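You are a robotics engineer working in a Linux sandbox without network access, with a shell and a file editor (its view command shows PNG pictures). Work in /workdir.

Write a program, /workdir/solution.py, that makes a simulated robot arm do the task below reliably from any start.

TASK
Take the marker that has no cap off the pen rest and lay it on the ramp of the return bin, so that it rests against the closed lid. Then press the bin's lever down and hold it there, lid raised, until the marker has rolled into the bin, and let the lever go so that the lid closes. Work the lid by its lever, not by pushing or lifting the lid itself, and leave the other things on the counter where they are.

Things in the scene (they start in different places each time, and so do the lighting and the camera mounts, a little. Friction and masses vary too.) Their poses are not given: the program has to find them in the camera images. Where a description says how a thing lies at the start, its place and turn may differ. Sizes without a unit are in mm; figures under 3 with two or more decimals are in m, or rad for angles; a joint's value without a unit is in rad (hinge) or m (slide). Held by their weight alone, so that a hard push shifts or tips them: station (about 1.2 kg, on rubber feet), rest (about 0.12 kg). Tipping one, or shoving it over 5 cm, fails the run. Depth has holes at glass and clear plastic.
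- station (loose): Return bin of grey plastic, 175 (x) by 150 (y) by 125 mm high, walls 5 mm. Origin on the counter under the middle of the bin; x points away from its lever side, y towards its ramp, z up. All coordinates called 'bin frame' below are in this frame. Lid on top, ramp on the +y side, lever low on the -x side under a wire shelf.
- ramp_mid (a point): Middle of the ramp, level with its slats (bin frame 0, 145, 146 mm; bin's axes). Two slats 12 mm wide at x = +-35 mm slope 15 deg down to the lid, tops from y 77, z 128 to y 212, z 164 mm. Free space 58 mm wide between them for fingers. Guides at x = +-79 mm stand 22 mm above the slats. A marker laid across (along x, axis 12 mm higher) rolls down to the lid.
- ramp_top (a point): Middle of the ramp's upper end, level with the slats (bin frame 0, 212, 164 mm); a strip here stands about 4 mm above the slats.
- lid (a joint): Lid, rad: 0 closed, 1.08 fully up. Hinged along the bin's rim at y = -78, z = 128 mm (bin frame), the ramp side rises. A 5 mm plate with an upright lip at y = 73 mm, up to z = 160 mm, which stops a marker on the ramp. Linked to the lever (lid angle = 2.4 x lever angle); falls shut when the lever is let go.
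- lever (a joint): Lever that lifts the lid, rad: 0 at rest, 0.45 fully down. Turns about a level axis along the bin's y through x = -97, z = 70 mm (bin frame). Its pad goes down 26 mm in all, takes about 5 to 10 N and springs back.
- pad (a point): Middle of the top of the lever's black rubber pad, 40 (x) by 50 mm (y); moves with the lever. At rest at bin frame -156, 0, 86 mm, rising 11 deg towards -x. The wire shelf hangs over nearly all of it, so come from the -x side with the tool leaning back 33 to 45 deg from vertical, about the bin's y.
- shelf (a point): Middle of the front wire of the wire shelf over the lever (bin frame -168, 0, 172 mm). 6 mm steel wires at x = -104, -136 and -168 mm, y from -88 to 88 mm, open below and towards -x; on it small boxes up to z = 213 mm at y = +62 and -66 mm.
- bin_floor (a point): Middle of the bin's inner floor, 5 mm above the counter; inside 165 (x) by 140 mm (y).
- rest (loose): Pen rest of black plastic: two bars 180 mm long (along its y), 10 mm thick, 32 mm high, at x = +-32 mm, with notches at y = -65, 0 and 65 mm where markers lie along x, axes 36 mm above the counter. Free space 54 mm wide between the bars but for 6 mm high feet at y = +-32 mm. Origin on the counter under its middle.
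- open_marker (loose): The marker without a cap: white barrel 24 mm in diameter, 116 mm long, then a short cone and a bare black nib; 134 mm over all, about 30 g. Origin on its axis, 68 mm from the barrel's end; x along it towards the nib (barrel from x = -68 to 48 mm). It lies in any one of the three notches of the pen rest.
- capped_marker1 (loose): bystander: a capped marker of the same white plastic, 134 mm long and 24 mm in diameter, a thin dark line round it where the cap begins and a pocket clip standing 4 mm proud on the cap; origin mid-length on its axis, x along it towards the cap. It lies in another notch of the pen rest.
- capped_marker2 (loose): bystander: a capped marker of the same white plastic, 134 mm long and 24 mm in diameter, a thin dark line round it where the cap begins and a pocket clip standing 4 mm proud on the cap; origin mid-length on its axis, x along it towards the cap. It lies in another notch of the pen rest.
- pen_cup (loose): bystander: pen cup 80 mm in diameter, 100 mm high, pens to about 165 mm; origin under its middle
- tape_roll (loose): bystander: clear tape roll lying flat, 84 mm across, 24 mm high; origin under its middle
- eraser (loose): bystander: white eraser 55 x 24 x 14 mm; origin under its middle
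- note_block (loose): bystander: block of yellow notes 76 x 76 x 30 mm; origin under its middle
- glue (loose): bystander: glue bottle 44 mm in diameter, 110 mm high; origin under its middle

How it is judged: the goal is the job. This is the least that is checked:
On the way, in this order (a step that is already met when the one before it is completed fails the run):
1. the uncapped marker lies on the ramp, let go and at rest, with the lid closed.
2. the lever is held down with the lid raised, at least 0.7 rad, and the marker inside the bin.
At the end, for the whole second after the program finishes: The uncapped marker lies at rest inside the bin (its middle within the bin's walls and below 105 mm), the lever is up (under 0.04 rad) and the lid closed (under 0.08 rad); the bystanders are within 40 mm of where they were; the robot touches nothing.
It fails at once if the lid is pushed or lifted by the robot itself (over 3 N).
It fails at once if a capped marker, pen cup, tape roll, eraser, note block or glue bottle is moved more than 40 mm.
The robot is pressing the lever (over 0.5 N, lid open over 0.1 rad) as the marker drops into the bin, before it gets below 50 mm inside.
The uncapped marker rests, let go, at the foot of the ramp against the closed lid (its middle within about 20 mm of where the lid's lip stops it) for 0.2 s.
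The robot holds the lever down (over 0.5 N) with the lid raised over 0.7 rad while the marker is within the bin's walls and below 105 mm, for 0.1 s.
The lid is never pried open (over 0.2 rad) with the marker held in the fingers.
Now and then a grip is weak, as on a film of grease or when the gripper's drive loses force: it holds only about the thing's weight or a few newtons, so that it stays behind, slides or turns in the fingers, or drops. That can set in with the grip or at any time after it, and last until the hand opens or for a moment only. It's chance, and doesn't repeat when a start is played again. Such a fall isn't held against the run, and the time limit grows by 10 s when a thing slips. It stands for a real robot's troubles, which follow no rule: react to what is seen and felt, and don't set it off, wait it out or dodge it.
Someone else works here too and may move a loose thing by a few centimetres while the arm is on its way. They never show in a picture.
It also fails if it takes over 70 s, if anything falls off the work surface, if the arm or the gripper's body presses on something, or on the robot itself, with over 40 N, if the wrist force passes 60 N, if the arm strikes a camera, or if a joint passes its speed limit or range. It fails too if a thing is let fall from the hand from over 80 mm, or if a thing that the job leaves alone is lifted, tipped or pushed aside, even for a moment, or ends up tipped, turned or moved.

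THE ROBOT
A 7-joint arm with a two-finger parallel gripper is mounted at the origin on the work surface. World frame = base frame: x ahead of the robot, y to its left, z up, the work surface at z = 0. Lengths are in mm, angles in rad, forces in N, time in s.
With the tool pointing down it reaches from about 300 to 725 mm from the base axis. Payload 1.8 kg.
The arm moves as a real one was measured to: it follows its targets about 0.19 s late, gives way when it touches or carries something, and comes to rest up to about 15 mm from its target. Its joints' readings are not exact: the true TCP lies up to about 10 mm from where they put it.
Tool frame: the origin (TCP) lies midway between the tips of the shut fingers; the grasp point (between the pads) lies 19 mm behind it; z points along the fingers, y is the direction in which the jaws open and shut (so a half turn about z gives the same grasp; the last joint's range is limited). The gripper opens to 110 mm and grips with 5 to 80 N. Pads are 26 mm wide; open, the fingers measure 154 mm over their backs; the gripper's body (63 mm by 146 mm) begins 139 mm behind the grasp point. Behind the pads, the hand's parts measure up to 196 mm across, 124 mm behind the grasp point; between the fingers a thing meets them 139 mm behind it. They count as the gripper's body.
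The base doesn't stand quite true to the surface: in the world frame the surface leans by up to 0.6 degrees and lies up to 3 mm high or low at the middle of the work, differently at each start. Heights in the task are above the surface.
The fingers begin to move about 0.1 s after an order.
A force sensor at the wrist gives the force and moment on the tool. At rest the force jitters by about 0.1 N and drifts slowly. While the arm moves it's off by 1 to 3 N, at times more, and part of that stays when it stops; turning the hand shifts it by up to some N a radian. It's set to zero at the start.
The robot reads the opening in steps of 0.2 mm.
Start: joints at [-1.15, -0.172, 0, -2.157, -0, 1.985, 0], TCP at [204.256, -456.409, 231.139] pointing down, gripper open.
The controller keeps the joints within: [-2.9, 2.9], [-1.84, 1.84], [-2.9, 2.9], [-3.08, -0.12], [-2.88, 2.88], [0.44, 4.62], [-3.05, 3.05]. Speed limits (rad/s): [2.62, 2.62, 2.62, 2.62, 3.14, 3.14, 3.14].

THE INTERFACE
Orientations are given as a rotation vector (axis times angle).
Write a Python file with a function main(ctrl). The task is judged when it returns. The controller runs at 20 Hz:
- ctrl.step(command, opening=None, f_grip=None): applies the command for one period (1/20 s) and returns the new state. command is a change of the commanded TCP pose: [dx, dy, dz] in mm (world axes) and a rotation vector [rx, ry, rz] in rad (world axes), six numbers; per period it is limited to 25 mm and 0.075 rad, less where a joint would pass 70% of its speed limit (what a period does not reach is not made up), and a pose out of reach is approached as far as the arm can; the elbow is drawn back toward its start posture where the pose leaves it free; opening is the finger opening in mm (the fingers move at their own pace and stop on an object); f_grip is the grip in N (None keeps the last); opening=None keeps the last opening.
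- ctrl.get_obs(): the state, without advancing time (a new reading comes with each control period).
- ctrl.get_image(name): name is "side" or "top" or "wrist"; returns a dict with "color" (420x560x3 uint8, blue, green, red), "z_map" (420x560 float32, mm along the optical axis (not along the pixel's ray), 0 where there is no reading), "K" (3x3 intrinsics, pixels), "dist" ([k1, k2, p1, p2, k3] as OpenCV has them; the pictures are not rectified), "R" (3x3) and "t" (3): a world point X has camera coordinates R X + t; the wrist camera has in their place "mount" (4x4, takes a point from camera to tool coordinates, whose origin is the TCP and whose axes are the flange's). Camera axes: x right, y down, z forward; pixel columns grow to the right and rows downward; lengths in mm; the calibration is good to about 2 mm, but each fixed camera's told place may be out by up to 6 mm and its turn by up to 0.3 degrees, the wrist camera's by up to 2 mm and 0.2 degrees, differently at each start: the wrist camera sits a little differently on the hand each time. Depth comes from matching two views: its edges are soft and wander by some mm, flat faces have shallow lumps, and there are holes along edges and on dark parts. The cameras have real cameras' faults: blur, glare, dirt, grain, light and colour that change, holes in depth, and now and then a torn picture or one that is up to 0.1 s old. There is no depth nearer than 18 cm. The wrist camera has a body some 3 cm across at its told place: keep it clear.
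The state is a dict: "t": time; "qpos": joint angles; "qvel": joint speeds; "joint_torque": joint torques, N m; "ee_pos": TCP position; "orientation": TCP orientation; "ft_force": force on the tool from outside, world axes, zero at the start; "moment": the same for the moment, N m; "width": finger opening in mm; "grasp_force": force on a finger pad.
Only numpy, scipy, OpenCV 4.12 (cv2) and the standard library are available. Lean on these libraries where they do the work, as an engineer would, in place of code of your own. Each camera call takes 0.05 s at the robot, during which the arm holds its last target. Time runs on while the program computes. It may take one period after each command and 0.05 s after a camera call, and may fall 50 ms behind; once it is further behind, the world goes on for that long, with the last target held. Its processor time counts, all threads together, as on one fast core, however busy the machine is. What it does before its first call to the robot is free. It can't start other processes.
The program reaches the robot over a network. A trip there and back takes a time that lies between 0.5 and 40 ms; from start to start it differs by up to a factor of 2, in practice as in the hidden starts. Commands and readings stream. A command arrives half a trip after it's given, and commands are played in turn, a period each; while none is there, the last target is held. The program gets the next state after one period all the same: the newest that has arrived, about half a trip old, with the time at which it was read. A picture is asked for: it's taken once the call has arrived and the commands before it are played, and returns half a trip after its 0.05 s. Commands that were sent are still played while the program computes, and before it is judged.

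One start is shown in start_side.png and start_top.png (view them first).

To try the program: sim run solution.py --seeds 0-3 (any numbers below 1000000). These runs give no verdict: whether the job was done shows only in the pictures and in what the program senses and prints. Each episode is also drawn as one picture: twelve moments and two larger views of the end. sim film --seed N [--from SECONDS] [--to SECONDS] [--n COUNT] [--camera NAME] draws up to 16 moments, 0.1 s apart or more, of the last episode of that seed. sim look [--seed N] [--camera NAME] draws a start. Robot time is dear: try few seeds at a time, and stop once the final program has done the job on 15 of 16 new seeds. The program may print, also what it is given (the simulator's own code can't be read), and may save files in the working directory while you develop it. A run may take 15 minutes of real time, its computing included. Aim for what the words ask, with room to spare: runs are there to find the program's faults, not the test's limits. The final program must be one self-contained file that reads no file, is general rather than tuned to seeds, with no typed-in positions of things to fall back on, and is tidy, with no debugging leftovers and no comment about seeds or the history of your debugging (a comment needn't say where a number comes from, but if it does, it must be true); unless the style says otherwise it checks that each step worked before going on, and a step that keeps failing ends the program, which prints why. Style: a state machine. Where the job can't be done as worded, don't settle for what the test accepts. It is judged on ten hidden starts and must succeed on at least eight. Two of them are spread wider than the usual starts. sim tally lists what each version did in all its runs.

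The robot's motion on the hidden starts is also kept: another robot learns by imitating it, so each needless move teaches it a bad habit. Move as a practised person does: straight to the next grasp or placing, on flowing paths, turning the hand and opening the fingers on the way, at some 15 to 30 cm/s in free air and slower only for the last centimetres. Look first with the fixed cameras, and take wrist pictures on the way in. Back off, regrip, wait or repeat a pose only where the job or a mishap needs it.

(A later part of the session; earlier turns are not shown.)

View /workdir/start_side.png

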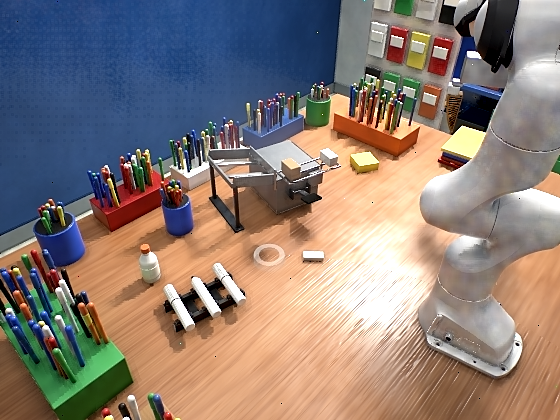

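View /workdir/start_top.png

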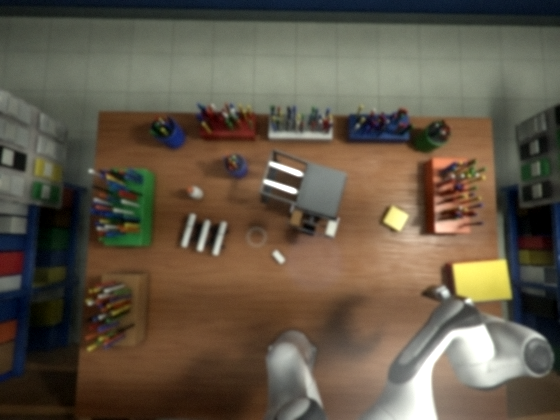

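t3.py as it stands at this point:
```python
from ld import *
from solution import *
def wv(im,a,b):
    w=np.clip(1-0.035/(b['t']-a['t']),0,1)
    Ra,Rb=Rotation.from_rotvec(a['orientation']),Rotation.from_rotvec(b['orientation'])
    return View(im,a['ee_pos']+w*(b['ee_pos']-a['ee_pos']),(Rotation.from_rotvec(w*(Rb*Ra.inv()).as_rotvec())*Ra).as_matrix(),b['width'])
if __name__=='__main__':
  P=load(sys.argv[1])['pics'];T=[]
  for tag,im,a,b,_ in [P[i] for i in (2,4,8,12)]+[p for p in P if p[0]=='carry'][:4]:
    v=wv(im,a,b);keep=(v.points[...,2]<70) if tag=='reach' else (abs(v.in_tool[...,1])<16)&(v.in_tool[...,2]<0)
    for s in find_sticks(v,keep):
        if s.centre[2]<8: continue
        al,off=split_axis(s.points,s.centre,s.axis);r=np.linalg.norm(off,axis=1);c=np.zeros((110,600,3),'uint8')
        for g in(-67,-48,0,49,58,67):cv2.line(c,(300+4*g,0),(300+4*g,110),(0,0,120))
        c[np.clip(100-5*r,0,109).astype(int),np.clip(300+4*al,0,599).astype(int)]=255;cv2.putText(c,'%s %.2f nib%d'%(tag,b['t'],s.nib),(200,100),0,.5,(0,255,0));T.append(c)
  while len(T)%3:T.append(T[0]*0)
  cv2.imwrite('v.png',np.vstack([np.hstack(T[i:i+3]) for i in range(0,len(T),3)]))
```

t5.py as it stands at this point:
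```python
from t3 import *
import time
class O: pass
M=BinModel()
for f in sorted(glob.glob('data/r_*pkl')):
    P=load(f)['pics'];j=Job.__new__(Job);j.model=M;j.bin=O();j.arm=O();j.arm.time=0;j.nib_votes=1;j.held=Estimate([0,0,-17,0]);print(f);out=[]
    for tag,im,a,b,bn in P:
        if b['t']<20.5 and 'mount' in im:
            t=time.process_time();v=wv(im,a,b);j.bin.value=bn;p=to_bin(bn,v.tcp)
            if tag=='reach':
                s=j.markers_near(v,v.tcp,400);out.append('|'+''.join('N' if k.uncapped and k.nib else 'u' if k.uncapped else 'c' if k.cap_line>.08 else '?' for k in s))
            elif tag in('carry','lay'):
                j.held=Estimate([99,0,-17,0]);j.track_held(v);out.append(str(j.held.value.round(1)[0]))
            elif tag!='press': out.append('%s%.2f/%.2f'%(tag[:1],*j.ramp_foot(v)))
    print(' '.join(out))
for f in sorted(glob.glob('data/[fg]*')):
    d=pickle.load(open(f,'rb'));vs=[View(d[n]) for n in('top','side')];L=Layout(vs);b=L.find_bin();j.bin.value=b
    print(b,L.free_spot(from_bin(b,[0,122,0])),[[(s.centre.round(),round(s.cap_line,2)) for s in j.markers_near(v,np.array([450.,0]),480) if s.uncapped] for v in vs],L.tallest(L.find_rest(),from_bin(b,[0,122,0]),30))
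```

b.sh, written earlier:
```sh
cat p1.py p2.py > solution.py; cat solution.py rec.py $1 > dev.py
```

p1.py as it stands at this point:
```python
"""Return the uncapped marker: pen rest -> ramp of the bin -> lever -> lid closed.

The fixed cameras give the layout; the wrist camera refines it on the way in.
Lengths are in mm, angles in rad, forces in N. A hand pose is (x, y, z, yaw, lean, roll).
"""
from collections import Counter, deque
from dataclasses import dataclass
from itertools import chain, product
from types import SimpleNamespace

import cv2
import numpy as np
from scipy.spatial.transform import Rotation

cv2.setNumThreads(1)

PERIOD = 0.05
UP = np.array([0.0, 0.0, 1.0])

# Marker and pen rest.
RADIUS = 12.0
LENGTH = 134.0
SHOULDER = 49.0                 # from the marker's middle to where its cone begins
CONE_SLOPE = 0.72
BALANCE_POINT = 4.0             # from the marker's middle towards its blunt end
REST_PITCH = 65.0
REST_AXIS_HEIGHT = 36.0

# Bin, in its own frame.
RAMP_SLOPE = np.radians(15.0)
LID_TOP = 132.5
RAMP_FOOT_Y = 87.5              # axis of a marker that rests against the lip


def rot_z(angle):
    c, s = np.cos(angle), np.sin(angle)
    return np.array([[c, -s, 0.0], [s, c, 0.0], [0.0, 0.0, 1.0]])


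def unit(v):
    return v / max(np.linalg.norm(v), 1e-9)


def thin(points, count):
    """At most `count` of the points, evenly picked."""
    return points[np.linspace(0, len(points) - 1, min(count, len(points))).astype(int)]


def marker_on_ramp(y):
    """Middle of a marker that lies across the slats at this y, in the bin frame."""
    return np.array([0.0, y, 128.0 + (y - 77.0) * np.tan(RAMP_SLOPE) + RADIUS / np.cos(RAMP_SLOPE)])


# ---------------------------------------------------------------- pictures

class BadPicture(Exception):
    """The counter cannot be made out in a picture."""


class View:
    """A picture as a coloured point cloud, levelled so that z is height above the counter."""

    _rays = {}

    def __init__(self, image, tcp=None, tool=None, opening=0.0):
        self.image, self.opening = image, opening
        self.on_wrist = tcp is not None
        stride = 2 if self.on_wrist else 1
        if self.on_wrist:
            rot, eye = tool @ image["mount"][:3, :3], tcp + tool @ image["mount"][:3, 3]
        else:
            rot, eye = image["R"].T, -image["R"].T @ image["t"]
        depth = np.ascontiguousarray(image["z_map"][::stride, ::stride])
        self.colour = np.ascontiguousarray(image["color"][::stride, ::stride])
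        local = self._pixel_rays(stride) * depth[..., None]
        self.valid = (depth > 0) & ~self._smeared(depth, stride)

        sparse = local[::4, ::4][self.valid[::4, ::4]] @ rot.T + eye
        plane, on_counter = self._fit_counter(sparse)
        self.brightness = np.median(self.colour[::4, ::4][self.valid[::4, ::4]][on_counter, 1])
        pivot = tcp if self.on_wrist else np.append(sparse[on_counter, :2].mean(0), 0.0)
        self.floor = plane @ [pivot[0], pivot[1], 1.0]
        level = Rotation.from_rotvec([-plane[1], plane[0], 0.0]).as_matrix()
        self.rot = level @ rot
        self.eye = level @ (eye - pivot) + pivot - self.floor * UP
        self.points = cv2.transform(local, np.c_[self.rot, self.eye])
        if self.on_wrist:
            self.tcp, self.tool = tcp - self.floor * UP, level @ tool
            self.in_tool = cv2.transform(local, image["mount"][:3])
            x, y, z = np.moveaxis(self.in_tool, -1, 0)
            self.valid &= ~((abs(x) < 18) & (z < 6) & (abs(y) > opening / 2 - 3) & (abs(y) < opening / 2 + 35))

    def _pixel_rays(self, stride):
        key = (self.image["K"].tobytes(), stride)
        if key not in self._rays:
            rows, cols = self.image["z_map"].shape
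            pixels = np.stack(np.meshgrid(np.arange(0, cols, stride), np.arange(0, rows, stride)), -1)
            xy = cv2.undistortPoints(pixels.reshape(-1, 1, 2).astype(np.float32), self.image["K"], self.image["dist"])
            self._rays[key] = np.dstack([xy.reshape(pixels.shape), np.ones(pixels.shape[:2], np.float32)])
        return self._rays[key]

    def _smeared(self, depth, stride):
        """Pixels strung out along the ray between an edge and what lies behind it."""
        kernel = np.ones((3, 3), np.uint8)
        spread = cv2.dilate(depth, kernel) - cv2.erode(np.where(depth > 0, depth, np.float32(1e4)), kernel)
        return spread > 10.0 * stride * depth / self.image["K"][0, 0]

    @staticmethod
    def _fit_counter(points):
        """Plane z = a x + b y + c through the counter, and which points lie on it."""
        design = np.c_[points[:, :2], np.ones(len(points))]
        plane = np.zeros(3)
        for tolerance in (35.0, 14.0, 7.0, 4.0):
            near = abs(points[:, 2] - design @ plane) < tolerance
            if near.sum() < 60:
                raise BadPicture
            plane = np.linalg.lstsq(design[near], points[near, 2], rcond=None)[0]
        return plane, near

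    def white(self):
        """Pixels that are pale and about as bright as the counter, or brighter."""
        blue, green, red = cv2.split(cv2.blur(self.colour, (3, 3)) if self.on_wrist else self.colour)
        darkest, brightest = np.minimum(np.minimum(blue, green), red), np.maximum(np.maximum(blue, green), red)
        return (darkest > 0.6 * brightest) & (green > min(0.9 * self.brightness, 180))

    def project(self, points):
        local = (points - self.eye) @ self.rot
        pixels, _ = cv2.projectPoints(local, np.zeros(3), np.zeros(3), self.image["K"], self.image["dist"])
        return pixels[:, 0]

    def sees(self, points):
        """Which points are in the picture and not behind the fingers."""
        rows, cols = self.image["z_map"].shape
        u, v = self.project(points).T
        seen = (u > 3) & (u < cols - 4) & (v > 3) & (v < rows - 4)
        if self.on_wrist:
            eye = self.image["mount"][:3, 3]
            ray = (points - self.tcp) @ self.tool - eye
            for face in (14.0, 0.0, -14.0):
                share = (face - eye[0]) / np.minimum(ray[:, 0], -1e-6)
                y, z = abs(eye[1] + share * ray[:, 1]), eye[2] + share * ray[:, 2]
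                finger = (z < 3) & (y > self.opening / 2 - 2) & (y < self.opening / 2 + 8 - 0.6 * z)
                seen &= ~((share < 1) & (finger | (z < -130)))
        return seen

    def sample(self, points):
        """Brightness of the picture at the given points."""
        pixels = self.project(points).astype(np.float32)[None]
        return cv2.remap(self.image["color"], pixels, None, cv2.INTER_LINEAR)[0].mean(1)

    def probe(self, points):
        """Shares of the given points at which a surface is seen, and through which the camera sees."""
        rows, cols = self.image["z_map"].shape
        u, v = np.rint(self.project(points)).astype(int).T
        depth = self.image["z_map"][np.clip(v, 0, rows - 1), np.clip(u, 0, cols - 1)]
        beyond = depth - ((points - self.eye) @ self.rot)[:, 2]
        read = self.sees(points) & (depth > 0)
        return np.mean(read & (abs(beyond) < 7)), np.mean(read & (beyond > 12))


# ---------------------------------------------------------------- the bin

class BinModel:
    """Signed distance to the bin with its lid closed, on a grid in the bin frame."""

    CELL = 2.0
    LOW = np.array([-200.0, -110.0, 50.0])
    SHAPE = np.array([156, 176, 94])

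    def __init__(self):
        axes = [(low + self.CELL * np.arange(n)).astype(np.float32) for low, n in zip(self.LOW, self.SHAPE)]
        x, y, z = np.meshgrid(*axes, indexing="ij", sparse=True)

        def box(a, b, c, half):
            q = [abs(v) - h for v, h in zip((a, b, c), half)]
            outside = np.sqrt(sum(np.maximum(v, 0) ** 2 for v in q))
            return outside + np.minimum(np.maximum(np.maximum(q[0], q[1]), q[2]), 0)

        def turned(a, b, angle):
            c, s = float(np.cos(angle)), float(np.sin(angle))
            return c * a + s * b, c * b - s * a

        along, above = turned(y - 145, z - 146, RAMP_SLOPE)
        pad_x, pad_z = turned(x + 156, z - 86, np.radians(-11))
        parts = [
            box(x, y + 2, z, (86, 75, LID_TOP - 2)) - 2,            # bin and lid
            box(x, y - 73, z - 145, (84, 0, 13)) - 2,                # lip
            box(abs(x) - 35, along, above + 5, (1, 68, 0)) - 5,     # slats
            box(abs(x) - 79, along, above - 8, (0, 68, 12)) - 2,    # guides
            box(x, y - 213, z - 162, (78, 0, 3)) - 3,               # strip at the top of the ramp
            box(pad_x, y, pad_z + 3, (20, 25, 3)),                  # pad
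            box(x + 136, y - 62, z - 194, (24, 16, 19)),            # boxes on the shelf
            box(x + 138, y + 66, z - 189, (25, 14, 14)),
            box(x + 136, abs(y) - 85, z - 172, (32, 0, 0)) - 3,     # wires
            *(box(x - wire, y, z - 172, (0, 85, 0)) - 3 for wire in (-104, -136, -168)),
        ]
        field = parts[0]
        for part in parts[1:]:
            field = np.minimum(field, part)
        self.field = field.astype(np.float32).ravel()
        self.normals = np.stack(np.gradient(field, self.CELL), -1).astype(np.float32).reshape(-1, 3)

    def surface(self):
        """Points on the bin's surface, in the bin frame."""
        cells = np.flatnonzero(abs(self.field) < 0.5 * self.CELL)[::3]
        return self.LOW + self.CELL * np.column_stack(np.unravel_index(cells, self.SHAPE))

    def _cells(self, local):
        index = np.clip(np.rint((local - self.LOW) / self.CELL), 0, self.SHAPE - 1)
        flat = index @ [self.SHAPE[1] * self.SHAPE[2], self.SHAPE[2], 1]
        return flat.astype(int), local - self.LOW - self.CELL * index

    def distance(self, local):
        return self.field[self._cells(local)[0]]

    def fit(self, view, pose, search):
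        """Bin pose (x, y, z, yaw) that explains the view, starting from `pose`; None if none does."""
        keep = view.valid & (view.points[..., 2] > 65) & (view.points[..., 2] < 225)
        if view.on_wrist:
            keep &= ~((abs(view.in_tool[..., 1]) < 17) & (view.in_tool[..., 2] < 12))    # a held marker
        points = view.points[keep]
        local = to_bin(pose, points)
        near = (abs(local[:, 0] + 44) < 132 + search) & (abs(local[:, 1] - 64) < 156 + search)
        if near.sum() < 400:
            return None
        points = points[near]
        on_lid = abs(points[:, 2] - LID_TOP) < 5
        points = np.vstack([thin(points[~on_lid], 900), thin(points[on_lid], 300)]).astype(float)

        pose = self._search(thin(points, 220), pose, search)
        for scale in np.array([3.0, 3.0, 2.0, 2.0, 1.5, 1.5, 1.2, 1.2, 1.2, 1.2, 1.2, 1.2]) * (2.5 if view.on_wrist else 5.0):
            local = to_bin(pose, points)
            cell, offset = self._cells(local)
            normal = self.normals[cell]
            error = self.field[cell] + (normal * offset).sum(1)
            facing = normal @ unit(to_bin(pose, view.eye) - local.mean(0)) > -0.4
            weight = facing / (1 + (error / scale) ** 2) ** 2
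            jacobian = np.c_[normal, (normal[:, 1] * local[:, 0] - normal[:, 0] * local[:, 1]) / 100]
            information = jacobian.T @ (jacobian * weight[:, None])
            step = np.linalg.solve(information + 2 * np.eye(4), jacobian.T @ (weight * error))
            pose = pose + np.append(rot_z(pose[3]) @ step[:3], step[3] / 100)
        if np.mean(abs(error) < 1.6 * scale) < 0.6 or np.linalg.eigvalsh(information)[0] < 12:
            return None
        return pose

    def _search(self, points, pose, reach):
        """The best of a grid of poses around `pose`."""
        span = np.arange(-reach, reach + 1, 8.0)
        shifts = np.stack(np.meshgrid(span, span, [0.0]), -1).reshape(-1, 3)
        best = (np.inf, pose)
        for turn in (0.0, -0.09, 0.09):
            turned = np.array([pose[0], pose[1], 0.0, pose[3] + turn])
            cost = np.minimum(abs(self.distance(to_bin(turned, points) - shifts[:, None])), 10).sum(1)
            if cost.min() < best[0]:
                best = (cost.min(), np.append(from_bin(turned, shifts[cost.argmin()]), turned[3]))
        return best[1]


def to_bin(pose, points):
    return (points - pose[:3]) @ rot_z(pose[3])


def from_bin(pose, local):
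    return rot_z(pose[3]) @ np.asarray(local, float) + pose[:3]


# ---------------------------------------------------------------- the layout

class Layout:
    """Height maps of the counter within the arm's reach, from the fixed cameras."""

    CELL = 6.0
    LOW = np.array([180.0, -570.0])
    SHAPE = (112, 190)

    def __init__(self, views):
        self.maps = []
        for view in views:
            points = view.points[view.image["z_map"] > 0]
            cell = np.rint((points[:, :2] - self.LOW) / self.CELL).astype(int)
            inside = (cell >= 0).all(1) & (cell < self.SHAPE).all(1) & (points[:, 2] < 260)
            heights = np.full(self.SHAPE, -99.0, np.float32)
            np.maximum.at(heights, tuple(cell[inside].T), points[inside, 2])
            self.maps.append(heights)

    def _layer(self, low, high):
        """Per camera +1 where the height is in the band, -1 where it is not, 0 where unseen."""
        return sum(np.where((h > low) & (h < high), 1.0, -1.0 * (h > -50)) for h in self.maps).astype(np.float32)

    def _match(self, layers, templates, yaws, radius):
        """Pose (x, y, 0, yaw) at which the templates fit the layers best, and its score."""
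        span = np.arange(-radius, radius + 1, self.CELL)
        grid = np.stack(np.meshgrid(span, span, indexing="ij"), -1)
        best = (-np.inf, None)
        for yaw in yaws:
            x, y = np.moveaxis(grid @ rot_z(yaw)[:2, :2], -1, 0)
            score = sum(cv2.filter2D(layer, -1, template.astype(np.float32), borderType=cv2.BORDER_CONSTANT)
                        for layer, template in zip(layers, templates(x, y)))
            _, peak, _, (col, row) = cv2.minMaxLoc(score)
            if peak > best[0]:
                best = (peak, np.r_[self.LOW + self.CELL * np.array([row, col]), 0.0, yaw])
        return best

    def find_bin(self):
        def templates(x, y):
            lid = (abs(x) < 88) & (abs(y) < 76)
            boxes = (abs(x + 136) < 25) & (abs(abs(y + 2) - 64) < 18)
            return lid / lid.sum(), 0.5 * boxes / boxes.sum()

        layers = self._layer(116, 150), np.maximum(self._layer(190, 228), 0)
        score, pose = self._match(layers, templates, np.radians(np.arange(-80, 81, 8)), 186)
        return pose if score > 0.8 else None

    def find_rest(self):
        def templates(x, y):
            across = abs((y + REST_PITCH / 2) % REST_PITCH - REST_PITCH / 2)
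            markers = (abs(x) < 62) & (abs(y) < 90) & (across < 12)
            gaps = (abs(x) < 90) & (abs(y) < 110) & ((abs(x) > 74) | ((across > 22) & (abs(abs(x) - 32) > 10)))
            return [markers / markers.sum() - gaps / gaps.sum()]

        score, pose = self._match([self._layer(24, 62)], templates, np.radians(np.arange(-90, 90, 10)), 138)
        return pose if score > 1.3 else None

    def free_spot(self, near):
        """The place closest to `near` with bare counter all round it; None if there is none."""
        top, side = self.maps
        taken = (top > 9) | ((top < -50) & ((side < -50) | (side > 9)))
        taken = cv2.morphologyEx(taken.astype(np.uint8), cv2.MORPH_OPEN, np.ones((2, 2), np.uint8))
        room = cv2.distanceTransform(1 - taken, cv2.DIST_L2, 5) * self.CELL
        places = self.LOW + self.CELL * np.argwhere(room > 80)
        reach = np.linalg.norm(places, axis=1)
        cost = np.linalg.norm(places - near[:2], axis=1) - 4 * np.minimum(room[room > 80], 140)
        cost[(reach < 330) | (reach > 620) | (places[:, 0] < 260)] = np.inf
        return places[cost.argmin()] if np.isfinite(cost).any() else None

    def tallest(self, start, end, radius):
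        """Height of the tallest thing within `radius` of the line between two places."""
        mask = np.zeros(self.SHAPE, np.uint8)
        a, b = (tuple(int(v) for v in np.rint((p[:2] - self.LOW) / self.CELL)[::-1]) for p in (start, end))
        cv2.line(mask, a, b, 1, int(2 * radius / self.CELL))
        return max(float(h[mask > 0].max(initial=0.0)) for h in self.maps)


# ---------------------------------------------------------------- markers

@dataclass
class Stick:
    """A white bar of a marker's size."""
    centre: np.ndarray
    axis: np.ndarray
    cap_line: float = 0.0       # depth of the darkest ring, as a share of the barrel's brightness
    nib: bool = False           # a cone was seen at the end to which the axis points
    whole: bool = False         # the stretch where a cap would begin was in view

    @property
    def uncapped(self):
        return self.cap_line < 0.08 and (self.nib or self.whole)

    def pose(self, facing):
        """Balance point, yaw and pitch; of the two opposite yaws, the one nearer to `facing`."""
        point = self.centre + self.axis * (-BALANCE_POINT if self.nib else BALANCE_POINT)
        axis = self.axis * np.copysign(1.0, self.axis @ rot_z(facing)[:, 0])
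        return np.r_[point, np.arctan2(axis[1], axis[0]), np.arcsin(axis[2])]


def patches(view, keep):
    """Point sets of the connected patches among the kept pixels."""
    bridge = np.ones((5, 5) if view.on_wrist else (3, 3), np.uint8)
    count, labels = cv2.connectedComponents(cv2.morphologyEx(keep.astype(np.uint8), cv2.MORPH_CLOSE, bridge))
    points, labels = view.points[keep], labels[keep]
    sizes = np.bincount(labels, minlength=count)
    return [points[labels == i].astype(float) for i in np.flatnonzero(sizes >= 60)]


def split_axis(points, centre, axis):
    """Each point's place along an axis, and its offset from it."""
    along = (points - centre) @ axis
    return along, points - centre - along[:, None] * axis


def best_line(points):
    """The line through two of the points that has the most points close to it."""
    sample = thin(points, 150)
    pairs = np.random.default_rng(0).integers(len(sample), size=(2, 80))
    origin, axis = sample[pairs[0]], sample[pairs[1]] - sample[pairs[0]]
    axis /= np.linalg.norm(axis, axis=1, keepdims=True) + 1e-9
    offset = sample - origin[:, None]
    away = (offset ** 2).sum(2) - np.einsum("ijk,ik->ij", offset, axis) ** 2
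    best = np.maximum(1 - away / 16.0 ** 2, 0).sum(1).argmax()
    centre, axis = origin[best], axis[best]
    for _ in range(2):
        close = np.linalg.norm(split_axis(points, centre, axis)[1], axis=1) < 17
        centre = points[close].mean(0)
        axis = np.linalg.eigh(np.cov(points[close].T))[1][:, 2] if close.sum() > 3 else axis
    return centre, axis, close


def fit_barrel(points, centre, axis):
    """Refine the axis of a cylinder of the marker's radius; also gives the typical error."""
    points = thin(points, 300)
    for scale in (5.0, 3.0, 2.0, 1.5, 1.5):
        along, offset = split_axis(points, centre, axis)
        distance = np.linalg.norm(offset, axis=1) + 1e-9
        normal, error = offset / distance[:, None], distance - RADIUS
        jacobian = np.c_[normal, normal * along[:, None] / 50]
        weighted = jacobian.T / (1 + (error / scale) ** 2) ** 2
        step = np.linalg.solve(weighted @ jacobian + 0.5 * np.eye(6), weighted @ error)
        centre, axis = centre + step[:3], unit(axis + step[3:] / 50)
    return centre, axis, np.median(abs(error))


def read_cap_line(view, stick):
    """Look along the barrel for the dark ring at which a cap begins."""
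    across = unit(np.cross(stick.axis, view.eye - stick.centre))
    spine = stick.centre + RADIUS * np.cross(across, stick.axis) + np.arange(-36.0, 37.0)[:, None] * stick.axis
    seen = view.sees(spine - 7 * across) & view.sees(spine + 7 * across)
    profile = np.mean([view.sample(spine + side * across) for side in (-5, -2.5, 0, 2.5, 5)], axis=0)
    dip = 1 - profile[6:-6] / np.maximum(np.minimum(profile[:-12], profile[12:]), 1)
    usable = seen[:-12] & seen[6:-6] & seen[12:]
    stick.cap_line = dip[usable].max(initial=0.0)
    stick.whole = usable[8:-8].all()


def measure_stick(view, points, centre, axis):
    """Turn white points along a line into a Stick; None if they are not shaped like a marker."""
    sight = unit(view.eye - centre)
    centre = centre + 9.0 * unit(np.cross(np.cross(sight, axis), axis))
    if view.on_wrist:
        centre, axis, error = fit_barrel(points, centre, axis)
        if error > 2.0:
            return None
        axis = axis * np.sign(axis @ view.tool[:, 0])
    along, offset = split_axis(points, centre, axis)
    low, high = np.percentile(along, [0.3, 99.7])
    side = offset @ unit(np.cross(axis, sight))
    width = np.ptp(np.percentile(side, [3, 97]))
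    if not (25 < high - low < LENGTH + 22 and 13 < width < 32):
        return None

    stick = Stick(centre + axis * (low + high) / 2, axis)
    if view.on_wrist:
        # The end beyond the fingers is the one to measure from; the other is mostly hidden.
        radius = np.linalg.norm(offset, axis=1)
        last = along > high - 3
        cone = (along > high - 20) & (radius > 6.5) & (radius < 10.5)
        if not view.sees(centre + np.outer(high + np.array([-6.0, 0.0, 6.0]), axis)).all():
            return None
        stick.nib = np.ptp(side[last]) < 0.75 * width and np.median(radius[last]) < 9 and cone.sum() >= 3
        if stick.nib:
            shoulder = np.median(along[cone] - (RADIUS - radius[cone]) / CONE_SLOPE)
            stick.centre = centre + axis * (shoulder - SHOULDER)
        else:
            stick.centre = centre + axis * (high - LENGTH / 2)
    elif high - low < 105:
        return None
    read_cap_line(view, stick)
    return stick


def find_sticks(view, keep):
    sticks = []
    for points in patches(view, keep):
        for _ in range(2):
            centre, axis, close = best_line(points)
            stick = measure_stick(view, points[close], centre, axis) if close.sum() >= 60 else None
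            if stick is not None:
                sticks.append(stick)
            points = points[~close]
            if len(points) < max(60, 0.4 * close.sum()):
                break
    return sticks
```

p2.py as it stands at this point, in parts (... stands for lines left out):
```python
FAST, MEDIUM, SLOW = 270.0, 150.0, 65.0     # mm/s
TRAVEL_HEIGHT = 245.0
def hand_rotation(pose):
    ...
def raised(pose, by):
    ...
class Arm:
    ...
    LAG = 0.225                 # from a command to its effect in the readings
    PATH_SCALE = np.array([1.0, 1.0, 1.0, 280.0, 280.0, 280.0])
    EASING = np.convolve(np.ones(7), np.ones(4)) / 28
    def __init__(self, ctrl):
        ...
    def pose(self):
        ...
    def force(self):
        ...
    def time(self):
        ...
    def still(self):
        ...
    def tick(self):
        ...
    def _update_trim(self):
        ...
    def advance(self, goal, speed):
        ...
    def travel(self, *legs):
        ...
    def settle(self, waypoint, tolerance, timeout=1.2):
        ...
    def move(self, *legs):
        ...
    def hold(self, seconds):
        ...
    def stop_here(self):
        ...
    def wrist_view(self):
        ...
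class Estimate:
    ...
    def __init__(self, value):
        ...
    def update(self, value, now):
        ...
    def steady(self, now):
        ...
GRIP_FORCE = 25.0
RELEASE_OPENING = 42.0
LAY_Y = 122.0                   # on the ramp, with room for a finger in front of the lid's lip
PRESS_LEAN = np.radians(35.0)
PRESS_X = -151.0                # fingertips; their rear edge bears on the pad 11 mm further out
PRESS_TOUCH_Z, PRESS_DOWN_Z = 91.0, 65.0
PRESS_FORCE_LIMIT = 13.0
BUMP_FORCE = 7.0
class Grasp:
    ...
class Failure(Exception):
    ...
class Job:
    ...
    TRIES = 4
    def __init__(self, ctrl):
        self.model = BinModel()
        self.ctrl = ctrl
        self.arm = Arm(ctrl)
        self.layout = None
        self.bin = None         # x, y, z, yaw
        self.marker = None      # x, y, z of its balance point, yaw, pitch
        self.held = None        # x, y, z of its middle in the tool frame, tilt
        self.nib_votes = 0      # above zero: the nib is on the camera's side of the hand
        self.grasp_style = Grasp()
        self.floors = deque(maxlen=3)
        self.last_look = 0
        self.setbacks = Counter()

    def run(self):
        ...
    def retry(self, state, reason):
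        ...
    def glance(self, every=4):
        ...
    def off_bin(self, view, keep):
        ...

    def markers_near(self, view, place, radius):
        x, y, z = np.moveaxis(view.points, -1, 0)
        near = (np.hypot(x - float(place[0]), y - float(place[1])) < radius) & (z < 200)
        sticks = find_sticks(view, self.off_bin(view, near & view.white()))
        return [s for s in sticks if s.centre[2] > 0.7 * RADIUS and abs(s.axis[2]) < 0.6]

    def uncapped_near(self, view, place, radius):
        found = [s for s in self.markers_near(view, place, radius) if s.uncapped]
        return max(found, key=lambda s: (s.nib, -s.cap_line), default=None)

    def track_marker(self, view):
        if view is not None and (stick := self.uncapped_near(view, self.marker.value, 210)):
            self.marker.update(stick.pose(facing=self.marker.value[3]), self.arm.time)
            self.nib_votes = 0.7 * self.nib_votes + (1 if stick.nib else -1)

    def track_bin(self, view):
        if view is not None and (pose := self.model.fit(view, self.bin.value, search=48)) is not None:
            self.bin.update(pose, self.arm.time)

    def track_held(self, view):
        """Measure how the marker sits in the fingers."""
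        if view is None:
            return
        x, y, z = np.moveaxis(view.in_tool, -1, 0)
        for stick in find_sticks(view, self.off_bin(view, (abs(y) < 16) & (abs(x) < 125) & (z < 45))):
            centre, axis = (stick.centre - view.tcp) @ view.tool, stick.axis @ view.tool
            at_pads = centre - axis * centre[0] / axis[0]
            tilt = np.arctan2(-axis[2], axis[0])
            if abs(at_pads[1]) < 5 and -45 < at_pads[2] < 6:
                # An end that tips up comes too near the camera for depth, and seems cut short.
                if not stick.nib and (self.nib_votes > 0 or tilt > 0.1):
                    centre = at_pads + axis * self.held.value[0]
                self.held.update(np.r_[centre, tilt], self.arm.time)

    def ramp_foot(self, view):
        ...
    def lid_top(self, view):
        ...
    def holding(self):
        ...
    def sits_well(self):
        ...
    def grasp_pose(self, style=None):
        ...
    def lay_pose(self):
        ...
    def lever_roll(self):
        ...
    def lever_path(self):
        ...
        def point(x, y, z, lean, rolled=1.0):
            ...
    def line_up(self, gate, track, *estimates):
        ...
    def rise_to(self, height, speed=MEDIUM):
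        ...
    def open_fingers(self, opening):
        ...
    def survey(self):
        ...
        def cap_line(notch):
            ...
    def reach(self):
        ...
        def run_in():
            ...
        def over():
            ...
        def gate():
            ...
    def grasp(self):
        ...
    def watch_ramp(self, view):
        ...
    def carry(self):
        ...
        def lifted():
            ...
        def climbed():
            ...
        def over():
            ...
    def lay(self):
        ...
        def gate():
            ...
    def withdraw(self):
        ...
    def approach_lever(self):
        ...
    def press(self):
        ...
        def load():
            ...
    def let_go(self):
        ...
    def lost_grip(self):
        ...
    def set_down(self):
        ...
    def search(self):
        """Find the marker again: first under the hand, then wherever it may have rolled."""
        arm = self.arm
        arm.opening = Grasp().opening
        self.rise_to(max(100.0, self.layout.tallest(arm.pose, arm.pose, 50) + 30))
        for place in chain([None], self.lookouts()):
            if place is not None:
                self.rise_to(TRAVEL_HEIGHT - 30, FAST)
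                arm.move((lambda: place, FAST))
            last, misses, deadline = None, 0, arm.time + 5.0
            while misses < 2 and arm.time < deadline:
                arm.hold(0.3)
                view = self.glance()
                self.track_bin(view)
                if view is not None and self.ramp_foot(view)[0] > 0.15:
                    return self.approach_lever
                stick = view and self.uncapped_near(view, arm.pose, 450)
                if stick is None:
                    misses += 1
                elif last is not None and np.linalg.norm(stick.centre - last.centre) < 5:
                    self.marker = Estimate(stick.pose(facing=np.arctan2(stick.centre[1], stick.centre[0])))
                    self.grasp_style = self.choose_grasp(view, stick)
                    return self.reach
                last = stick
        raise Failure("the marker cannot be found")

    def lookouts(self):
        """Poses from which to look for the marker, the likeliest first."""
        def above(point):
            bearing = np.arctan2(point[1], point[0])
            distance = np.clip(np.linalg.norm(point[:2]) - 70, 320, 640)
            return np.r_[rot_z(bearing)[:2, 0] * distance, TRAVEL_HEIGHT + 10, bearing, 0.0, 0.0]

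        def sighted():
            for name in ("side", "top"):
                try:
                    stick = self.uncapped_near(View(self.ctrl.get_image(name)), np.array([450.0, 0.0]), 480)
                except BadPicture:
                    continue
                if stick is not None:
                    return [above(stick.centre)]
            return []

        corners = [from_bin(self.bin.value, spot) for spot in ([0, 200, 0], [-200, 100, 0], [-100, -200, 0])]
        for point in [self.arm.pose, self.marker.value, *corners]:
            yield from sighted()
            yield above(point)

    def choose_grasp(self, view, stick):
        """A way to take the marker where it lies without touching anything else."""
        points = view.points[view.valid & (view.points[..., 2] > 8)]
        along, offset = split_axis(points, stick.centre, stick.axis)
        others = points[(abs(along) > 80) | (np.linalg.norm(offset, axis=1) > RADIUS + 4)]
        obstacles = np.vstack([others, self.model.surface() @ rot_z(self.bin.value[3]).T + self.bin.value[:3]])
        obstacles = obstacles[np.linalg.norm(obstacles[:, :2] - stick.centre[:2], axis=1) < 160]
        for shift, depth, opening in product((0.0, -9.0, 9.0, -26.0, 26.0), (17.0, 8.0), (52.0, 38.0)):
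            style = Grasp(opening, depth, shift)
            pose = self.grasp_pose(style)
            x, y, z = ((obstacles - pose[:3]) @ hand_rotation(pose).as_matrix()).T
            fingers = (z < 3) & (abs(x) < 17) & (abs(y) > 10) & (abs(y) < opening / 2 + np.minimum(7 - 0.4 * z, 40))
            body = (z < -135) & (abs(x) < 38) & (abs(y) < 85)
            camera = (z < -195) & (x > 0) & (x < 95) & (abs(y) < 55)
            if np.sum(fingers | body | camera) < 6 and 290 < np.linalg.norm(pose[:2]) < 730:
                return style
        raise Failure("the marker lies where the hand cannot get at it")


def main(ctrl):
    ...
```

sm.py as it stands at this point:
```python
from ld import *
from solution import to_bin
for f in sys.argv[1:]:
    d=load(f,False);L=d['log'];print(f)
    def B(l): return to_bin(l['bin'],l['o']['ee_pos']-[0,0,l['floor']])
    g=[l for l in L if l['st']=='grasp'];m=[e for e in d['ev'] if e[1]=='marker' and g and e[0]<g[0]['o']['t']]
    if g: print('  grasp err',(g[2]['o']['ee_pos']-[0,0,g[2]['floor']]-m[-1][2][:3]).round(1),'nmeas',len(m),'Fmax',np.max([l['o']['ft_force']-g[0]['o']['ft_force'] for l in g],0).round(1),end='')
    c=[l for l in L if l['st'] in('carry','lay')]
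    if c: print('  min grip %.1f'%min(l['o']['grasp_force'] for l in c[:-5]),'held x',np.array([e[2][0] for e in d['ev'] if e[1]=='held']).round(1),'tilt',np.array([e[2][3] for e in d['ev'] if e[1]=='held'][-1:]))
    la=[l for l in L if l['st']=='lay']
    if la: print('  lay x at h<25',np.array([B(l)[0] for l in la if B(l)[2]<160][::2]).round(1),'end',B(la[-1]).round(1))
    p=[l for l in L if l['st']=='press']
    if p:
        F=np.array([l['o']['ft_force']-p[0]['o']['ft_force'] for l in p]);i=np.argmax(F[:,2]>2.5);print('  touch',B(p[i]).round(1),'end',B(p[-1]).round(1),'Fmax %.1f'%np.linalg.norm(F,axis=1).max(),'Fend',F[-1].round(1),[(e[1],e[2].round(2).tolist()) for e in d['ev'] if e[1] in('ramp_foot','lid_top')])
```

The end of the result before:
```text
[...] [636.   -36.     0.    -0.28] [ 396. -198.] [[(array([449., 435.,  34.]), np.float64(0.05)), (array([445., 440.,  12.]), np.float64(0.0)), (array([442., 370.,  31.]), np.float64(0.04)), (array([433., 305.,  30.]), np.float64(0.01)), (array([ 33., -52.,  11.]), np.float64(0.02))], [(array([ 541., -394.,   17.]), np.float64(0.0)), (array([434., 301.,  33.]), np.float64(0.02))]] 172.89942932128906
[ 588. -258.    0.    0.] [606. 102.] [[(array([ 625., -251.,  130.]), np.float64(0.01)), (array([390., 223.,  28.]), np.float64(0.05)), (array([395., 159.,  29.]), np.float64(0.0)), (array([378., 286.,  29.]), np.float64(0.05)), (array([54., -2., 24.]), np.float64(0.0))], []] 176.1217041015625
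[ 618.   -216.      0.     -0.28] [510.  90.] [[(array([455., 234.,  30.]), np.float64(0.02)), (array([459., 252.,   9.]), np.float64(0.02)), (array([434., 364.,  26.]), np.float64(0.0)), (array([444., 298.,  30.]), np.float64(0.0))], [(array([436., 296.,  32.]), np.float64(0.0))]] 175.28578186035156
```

```bash
cd /workdir; cat > t6.py <<'E'
from t3 import *
class O: pass
M=BinModel();bad=[]
for f in sys.argv[1:]:
    P=load(f)['pics'];j=Job.__new__(Job);j.model=M;j.bin=O()
    for pic in P:
        tag,im,a,b,bn=pic
        if tag=='reach':
            v=wv(im,a,b);j.bin.value=bn;s=j.markers_near(v,v.tcp,300)
            if sum(k.uncapped for k in s)!=1 or not any(k.uncapped and k.nib for k in s):
                print(f,'%.2f'%b['t'],v.tcp,[(k.centre.round().tolist(),round(float(k.cap_line),2),int(k.nib),int(k.whole)) for k in s]);bad.append(pic)
if bad: sheet(bad[:8])
E
python3 t6.py data/r_*pkl
```

View /workdir/v.png

```text
data/r_224947002.pkl 3.48 [400.   101.6  236.76] [([496.0, 294.0, 36.0], 0.24, 0, 1), ([492.0, 359.0, 36.0], 0.01, 0, 1)]
data/r_225010589.pkl 4.94 [468.03 268.29 128.23] [([627.0, 417.0, 73.0], 0.01, 1, 0), ([488.0, 394.0, 36.0], 0.32, 0, 1), ([477.0, 331.0, 36.0], 0.31, 0, 0), ([467.0, 266.0, 35.0], 0.01, 1, 1)]
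data/r_225012175.pkl 3.65 [402.77 119.54 233.08] [([482.0, 395.0, 35.0], 0.07, 0, 1), ([466.0, 333.0, 35.0], 0.06, 0, 1)]
data/r_225012175.pkl 3.92 [413.15 164.8  224.6 ] [([482.0, 395.0, 35.0], 0.05, 0, 1), ([465.0, 333.0, 36.0], 0.09, 0, 1)]
data/r_225012175.pkl 4.18 [427.19 202.92 198.82] [([482.0, 397.0, 35.0], 0.09, 0, 1), ([465.0, 335.0, 36.0], 0.09, 0, 1)]
data/r_225012175.pkl 5.78 [450.66 270.94  52.97] [([482.0, 399.0, 35.0], 0.12, 0, 0), ([467.0, 336.0, 35.0], 0.24, 0, 0), ([452.0, 273.0, 35.0], 0.09, 1, 1)]
data/r_225013547.pkl 3.26 [352.61  33.56 235.62] [([452.0, 236.0, 36.0], 0.11, 0, 1), ([426.0, 298.0, 36.0], 0.01, 0, 1)]
data/r_225013547.pkl 4.05 [398.14 166.78 238.75] [([437.0, 356.0, 36.0], 0.06, 0, 1), ([446.0, 291.0, 35.0], 0.01, 1, 1), ([451.0, 227.0, 36.0], 0.06, 0, 1)]
data/r_225013547.pkl 4.83 [433.34 268.57 153.23] [([435.0, 358.0, 36.0], 0.11, 0, 1), ([416.0, 291.0, 36.0], 0.0, 0, 1), ([451.0, 230.0, 36.0], 0.16, 0, 0)]
```

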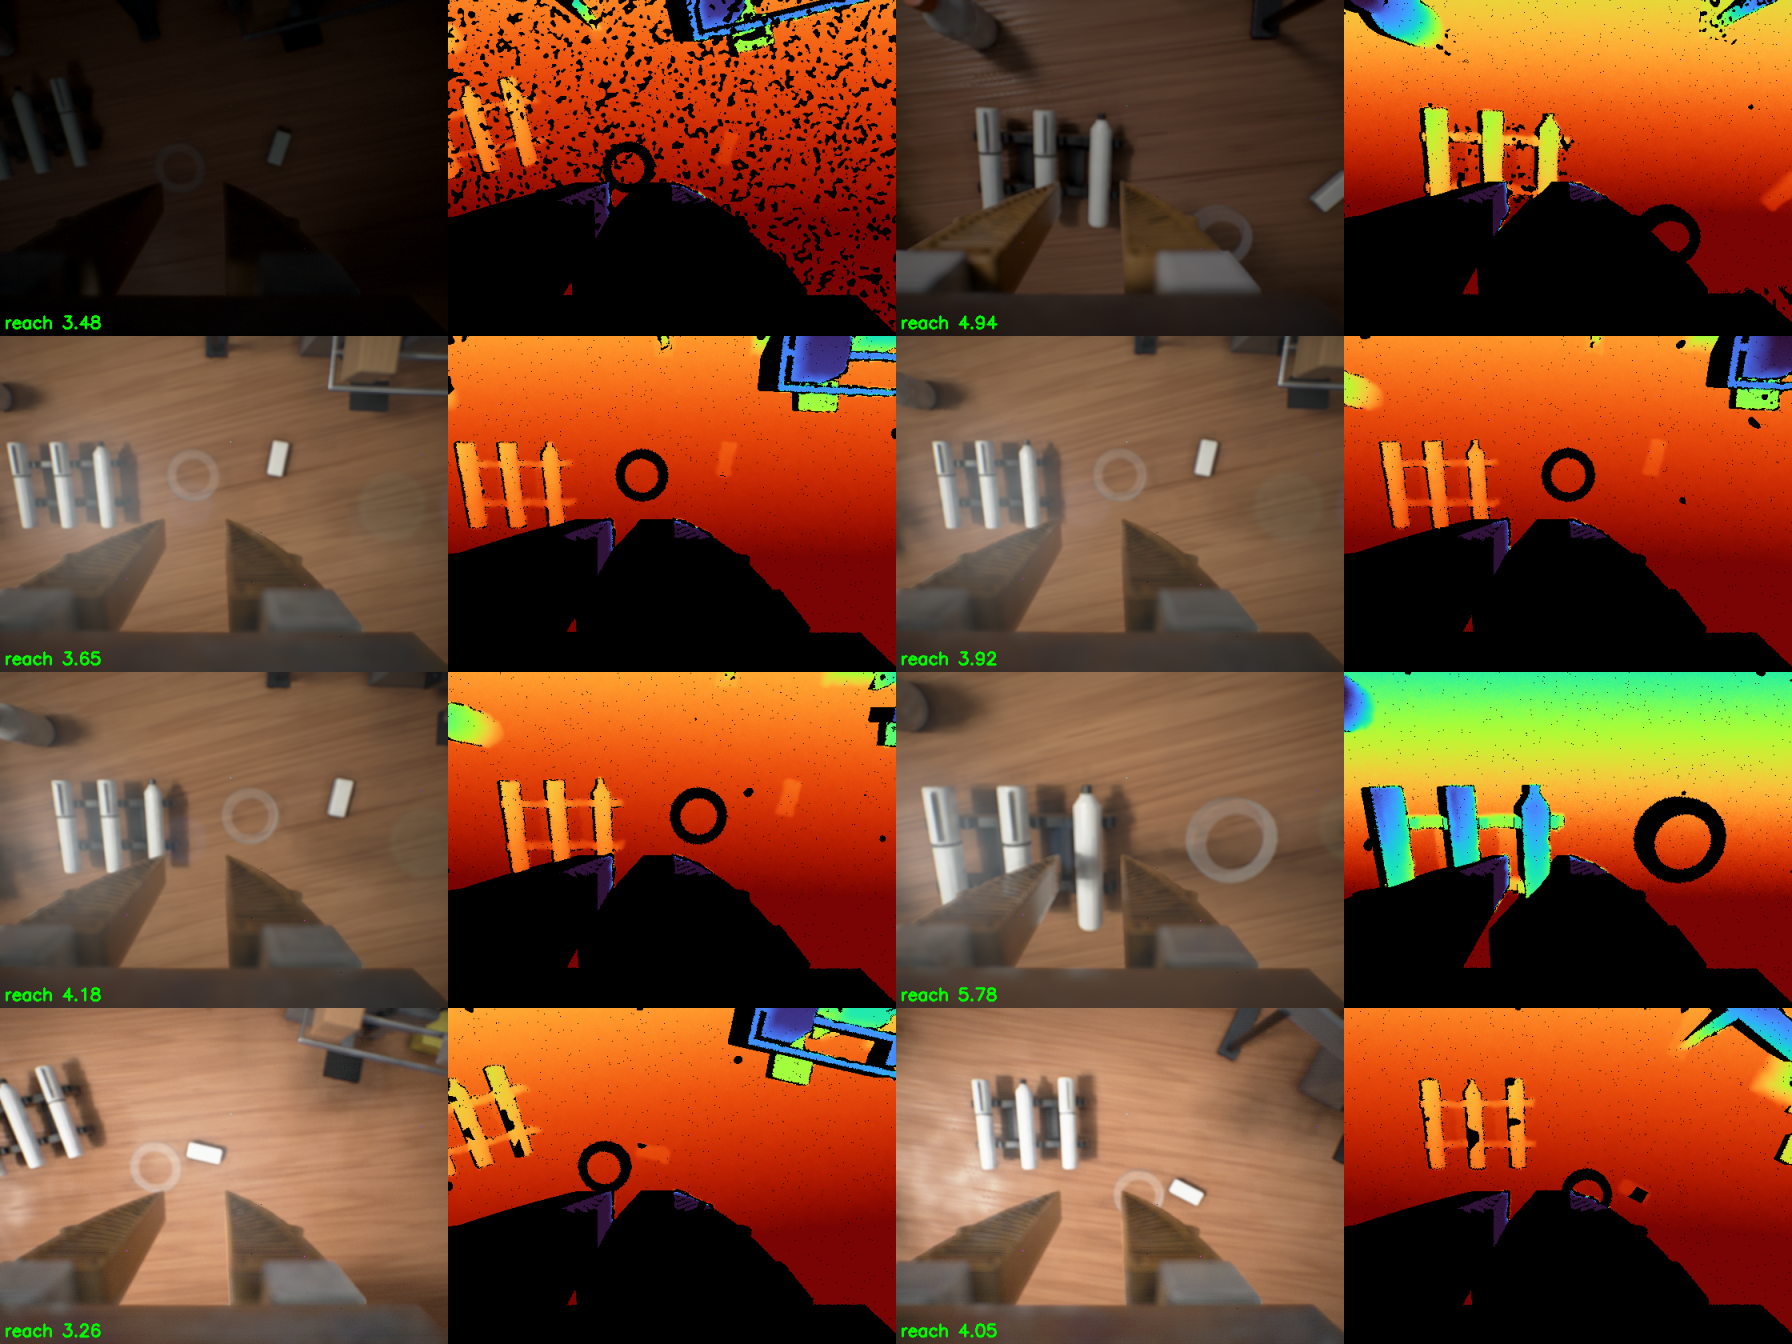

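```bash
cd /workdir; python3 - <<'E'
s=open('p1.py').read()
s=s.replace('''    whole: bool = False ''','''    blunt: bool = False         # that end was seen to be square
    whole: bool = False ''')
s=s.replace("        return self.cap_line < 0.08 and (self.nib or self.whole)","""        if self.nib:
            return self.cap_line < 0.2
        return self.blunt and self.whole and self.cap_line < 0.04""")
s=s.replace('''            stick.centre = centre + axis * (high - LENGTH / 2)
''','''            stick.centre = centre + axis * (high - LENGTH / 2)
            stick.blunt = view.probe(centre + RADIUS * sight + np.outer(high + np.arange(4.0, 13.0), axis))[1] > 0.3
''')
s=s.replace('''    elif high - low < 105:
        return None
''','''    elif high - low > 105:
        stick.blunt = True      # from afar the cone cannot be told
    else:
        return None
''')
s=s.replace('''    """Point sets of the connected patches among the kept pixels."""
    bridge = np.ones((5, 5) if view.on_wrist else (3, 3), np.uint8)
    count, labels = cv2.connectedComponents(cv2.morphologyEx(keep.astype(np.uint8), cv2.MORPH_CLOSE, bridge))
''','''    """Point sets of the connected patches among the kept pixels; glare holes do not part them."""
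    linked = keep | (view.white & view.holes) if view.on_wrist else keep
    count, labels = cv2.connectedComponents(cv2.morphologyEx(linked.astype(np.uint8), cv2.MORPH_CLOSE, np.ones((3, 3))))
''')
s=s.replace("    def white(self):","    @cached_property\n    def white(self):").replace("from itertools","from functools import cached_property\nfrom itertools")
s=s.replace("        self.valid = (depth > 0) & ~self._smeared(depth, stride)","        self.holes = depth <= 0\n        self.valid = ~self.holes & ~self._smeared(depth, stride)")
s=s.replace('view.points[view.image["z_map"] > 0]','view.points[~view.holes]')
s=s.replace("        for _ in range(2):\n            centre, axis, close","        for _ in range(4):\n            centre, axis, close").replace("max(60, 0.4 * close.sum())","max(60, 0.3 * close.sum())")
open('p1.py','w').write(s)
s=open('p2.py').read()
s=s.replace("view.white()","view.white")
a=s.index("    def uncapped_near");b=s.index("    def track_bin")
s=s[:a]+'''    def uncapped_near(self, view, place, radius):
        """The uncapped markers in view, the most certain first."""
        found = [s for s in self.markers_near(view, place, radius) if s.uncapped]
        return sorted(found, key=lambda s: (not s.nib, s.cap_line + np.linalg.norm(s.centre[:2] - place[:2]) / 3000))

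    def track_marker(self, view):
        if view is None:
            return
        for stick in self.uncapped_near(view, self.marker.value, 190):
            if abs(stick.centre[2] - self.marker.value[2]) < 28 and (stick.nib or self.nib_votes <= 0):
                self.marker.update(stick.pose(facing=self.marker.value[3]), self.arm.time)
                self.nib_votes = 0.7 * self.nib_votes + (1 if stick.nib else -1)
                return

'''+s[b:]
s=s.replace("if not stick.nib and (self.nib_votes > 0 or tilt > 0.1):","if not (stick.nib or (stick.blunt and self.nib_votes < 0)):")
s=s.replace("stick = view and self.uncapped_near(view, arm.pose, 450)","stick = view and next(iter(self.uncapped_near(view, arm.pose, 450)), None)")
s=s.replace("                    self.grasp_style = self.choose","                    self.nib_votes = 0\n                    self.grasp_style = self.choose")
a=s.index("        def sighted():");b=s.index("    def choose_grasp")
s=s[:a]+'''        try:
            side = View(self.ctrl.get_image("side"))
            sighted = [s.centre for s in self.uncapped_near(side, self.arm.pose, 600) if s.centre[2] < 60]
        except BadPicture:
            sighted = []
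        round_bin = [from_bin(self.bin.value, spot) for spot in ([0, 200, 0], [-200, 100, 0], [-100, -200, 0])]
        for point in [*sighted[:2], self.arm.pose, self.marker.value, *round_bin]:
            yield above(point)

'''+s[b:]
open('p2.py','w').write(s)
E
sh b.sh; python3 t6.py data/r_*pkl; python3 t5.py | head -12 | cut -c1-130
cat > hook.py <<'E'
def HOOK(j):
    lg=j.let_go
    def let_go():
        v=View(j.ctrl.get_image('top'));P=to_bin(j.bin.value,v.points[v.valid]);P=P[(abs(P[:,0]-20)<50)&(P[:,1]>-70)&(P[:,1]<30)&(P[:,2]>160)&(P[:,2]<250)]
        if len(P)>10: print('lid angle %.2f'%np.median(np.arctan2(P[:,2]-128,P[:,1]+78)-.03))
        return lg()
    j.let_go=let_go
E
sed -i "s/\[(e\[1\],e\[2\].round(2).tolist()) for e in d\['ev'\] if e\[1\] in('ramp_foot','lid_top')\]/' '.join('%s%.2f,%.2f'%(e[1][0],*e[2]) for e in d['ev'] if e[1] in('ramp_foot','lid_top'))[:200]/" sm.py
```

```text
data/r_224947002.pkl 3.48 [400.   101.6  236.76] [([496.0, 294.0, 36.0], 0.24, 0, 1), ([492.0, 359.0, 36.0], 0.01, 0, 1)]
data/r_224947002.pkl 5.84 [501.26 361.08  58.32] [([627.0, 411.0, 65.0], 0.09, 1, 1), ([499.0, 421.0, 35.0], 0.37, 0, 0), ([493.0, 292.0, 35.0], 0.46, 0, 0), ([498.0, 357.0, 36.0], 0.01, 1, 1)]
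data/r_225010589.pkl 4.94 [468.03 268.29 128.23] [([627.0, 417.0, 73.0], 0.01, 1, 0), ([488.0, 394.0, 36.0], 0.32, 0, 1), ([477.0, 331.0, 36.0], 0.31, 0, 0), ([467.0, 266.0, 35.0], 0.01, 1, 1)]
data/r_225013547.pkl 3.26 [352.61  33.56 235.62] [([452.0, 236.0, 36.0], 0.11, 0, 1), ([426.0, 298.0, 36.0], 0.01, 0, 1)]
data/r_224947002.pkl
|cN |ccN |ccN |ccN |ccN |ccN |cccN |ccN |ccN |NccN -0.2 -0.0 -0.6 -0.6 -0.3 0.2 -0.1 w0.40/0.00 a0.95/0.00 a0.78/0.00 a0.55/0.00 a
data/r_225007617.pkl
|ccN |ccN |ccN |ccN |ccN |ccN |ccN |ccN |ccN |ccN |ccN 1.6 1.8 1.8 1.6 1.7 1.4 1.8 w0.47/0.00 a0.97/0.00 a0.93/0.00 a0.60/0.00 a0.
data/r_225010589.pkl
|N |Nc |Ncc |ccN |cNc |ccN |ccN |NccN |?ccN |ccN |ccN 1.6 1.8 1.6 1.6 1.6 1.2 1.7 w0.42/0.00 a0.65/0.00 a0.95/0.00 a0.62/0.00 a0.5
data/r_225012175.pkl
|N?? |Nc |??N |??N |ccN |ccN |ccN |ccN |Ncc |ccN |ccN 1.4 1.2 1.4 1.1 1.5 1.2 1.1 w0.47/0.00 a0.97/0.00 a0.75/0.00 a0.50/0.00 a0.4
data/r_225013547.pkl
|cN |cN? |cNc |?N? |cNc |cNc |Ncc |ccN |ccN |cNc |cNc 2.0 1.4 1.5 1.6 1.2 1.7 1.7 w0.45/0.00 a0.70/0.00 a0.90/0.00 a0.50/0.00 a0.4
data/r_225065687.pkl
|ccN |Ncc |Ncc |cNc |ccN |ccN |ccN |ccN |ccN |ccN 0.8 0.5 0.5 -0.1 -0.2 0.8 0.5 w0.40/0.00 a0.88/0.00 a0.93/0.00 a0.57/0.00 a0.47/
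```

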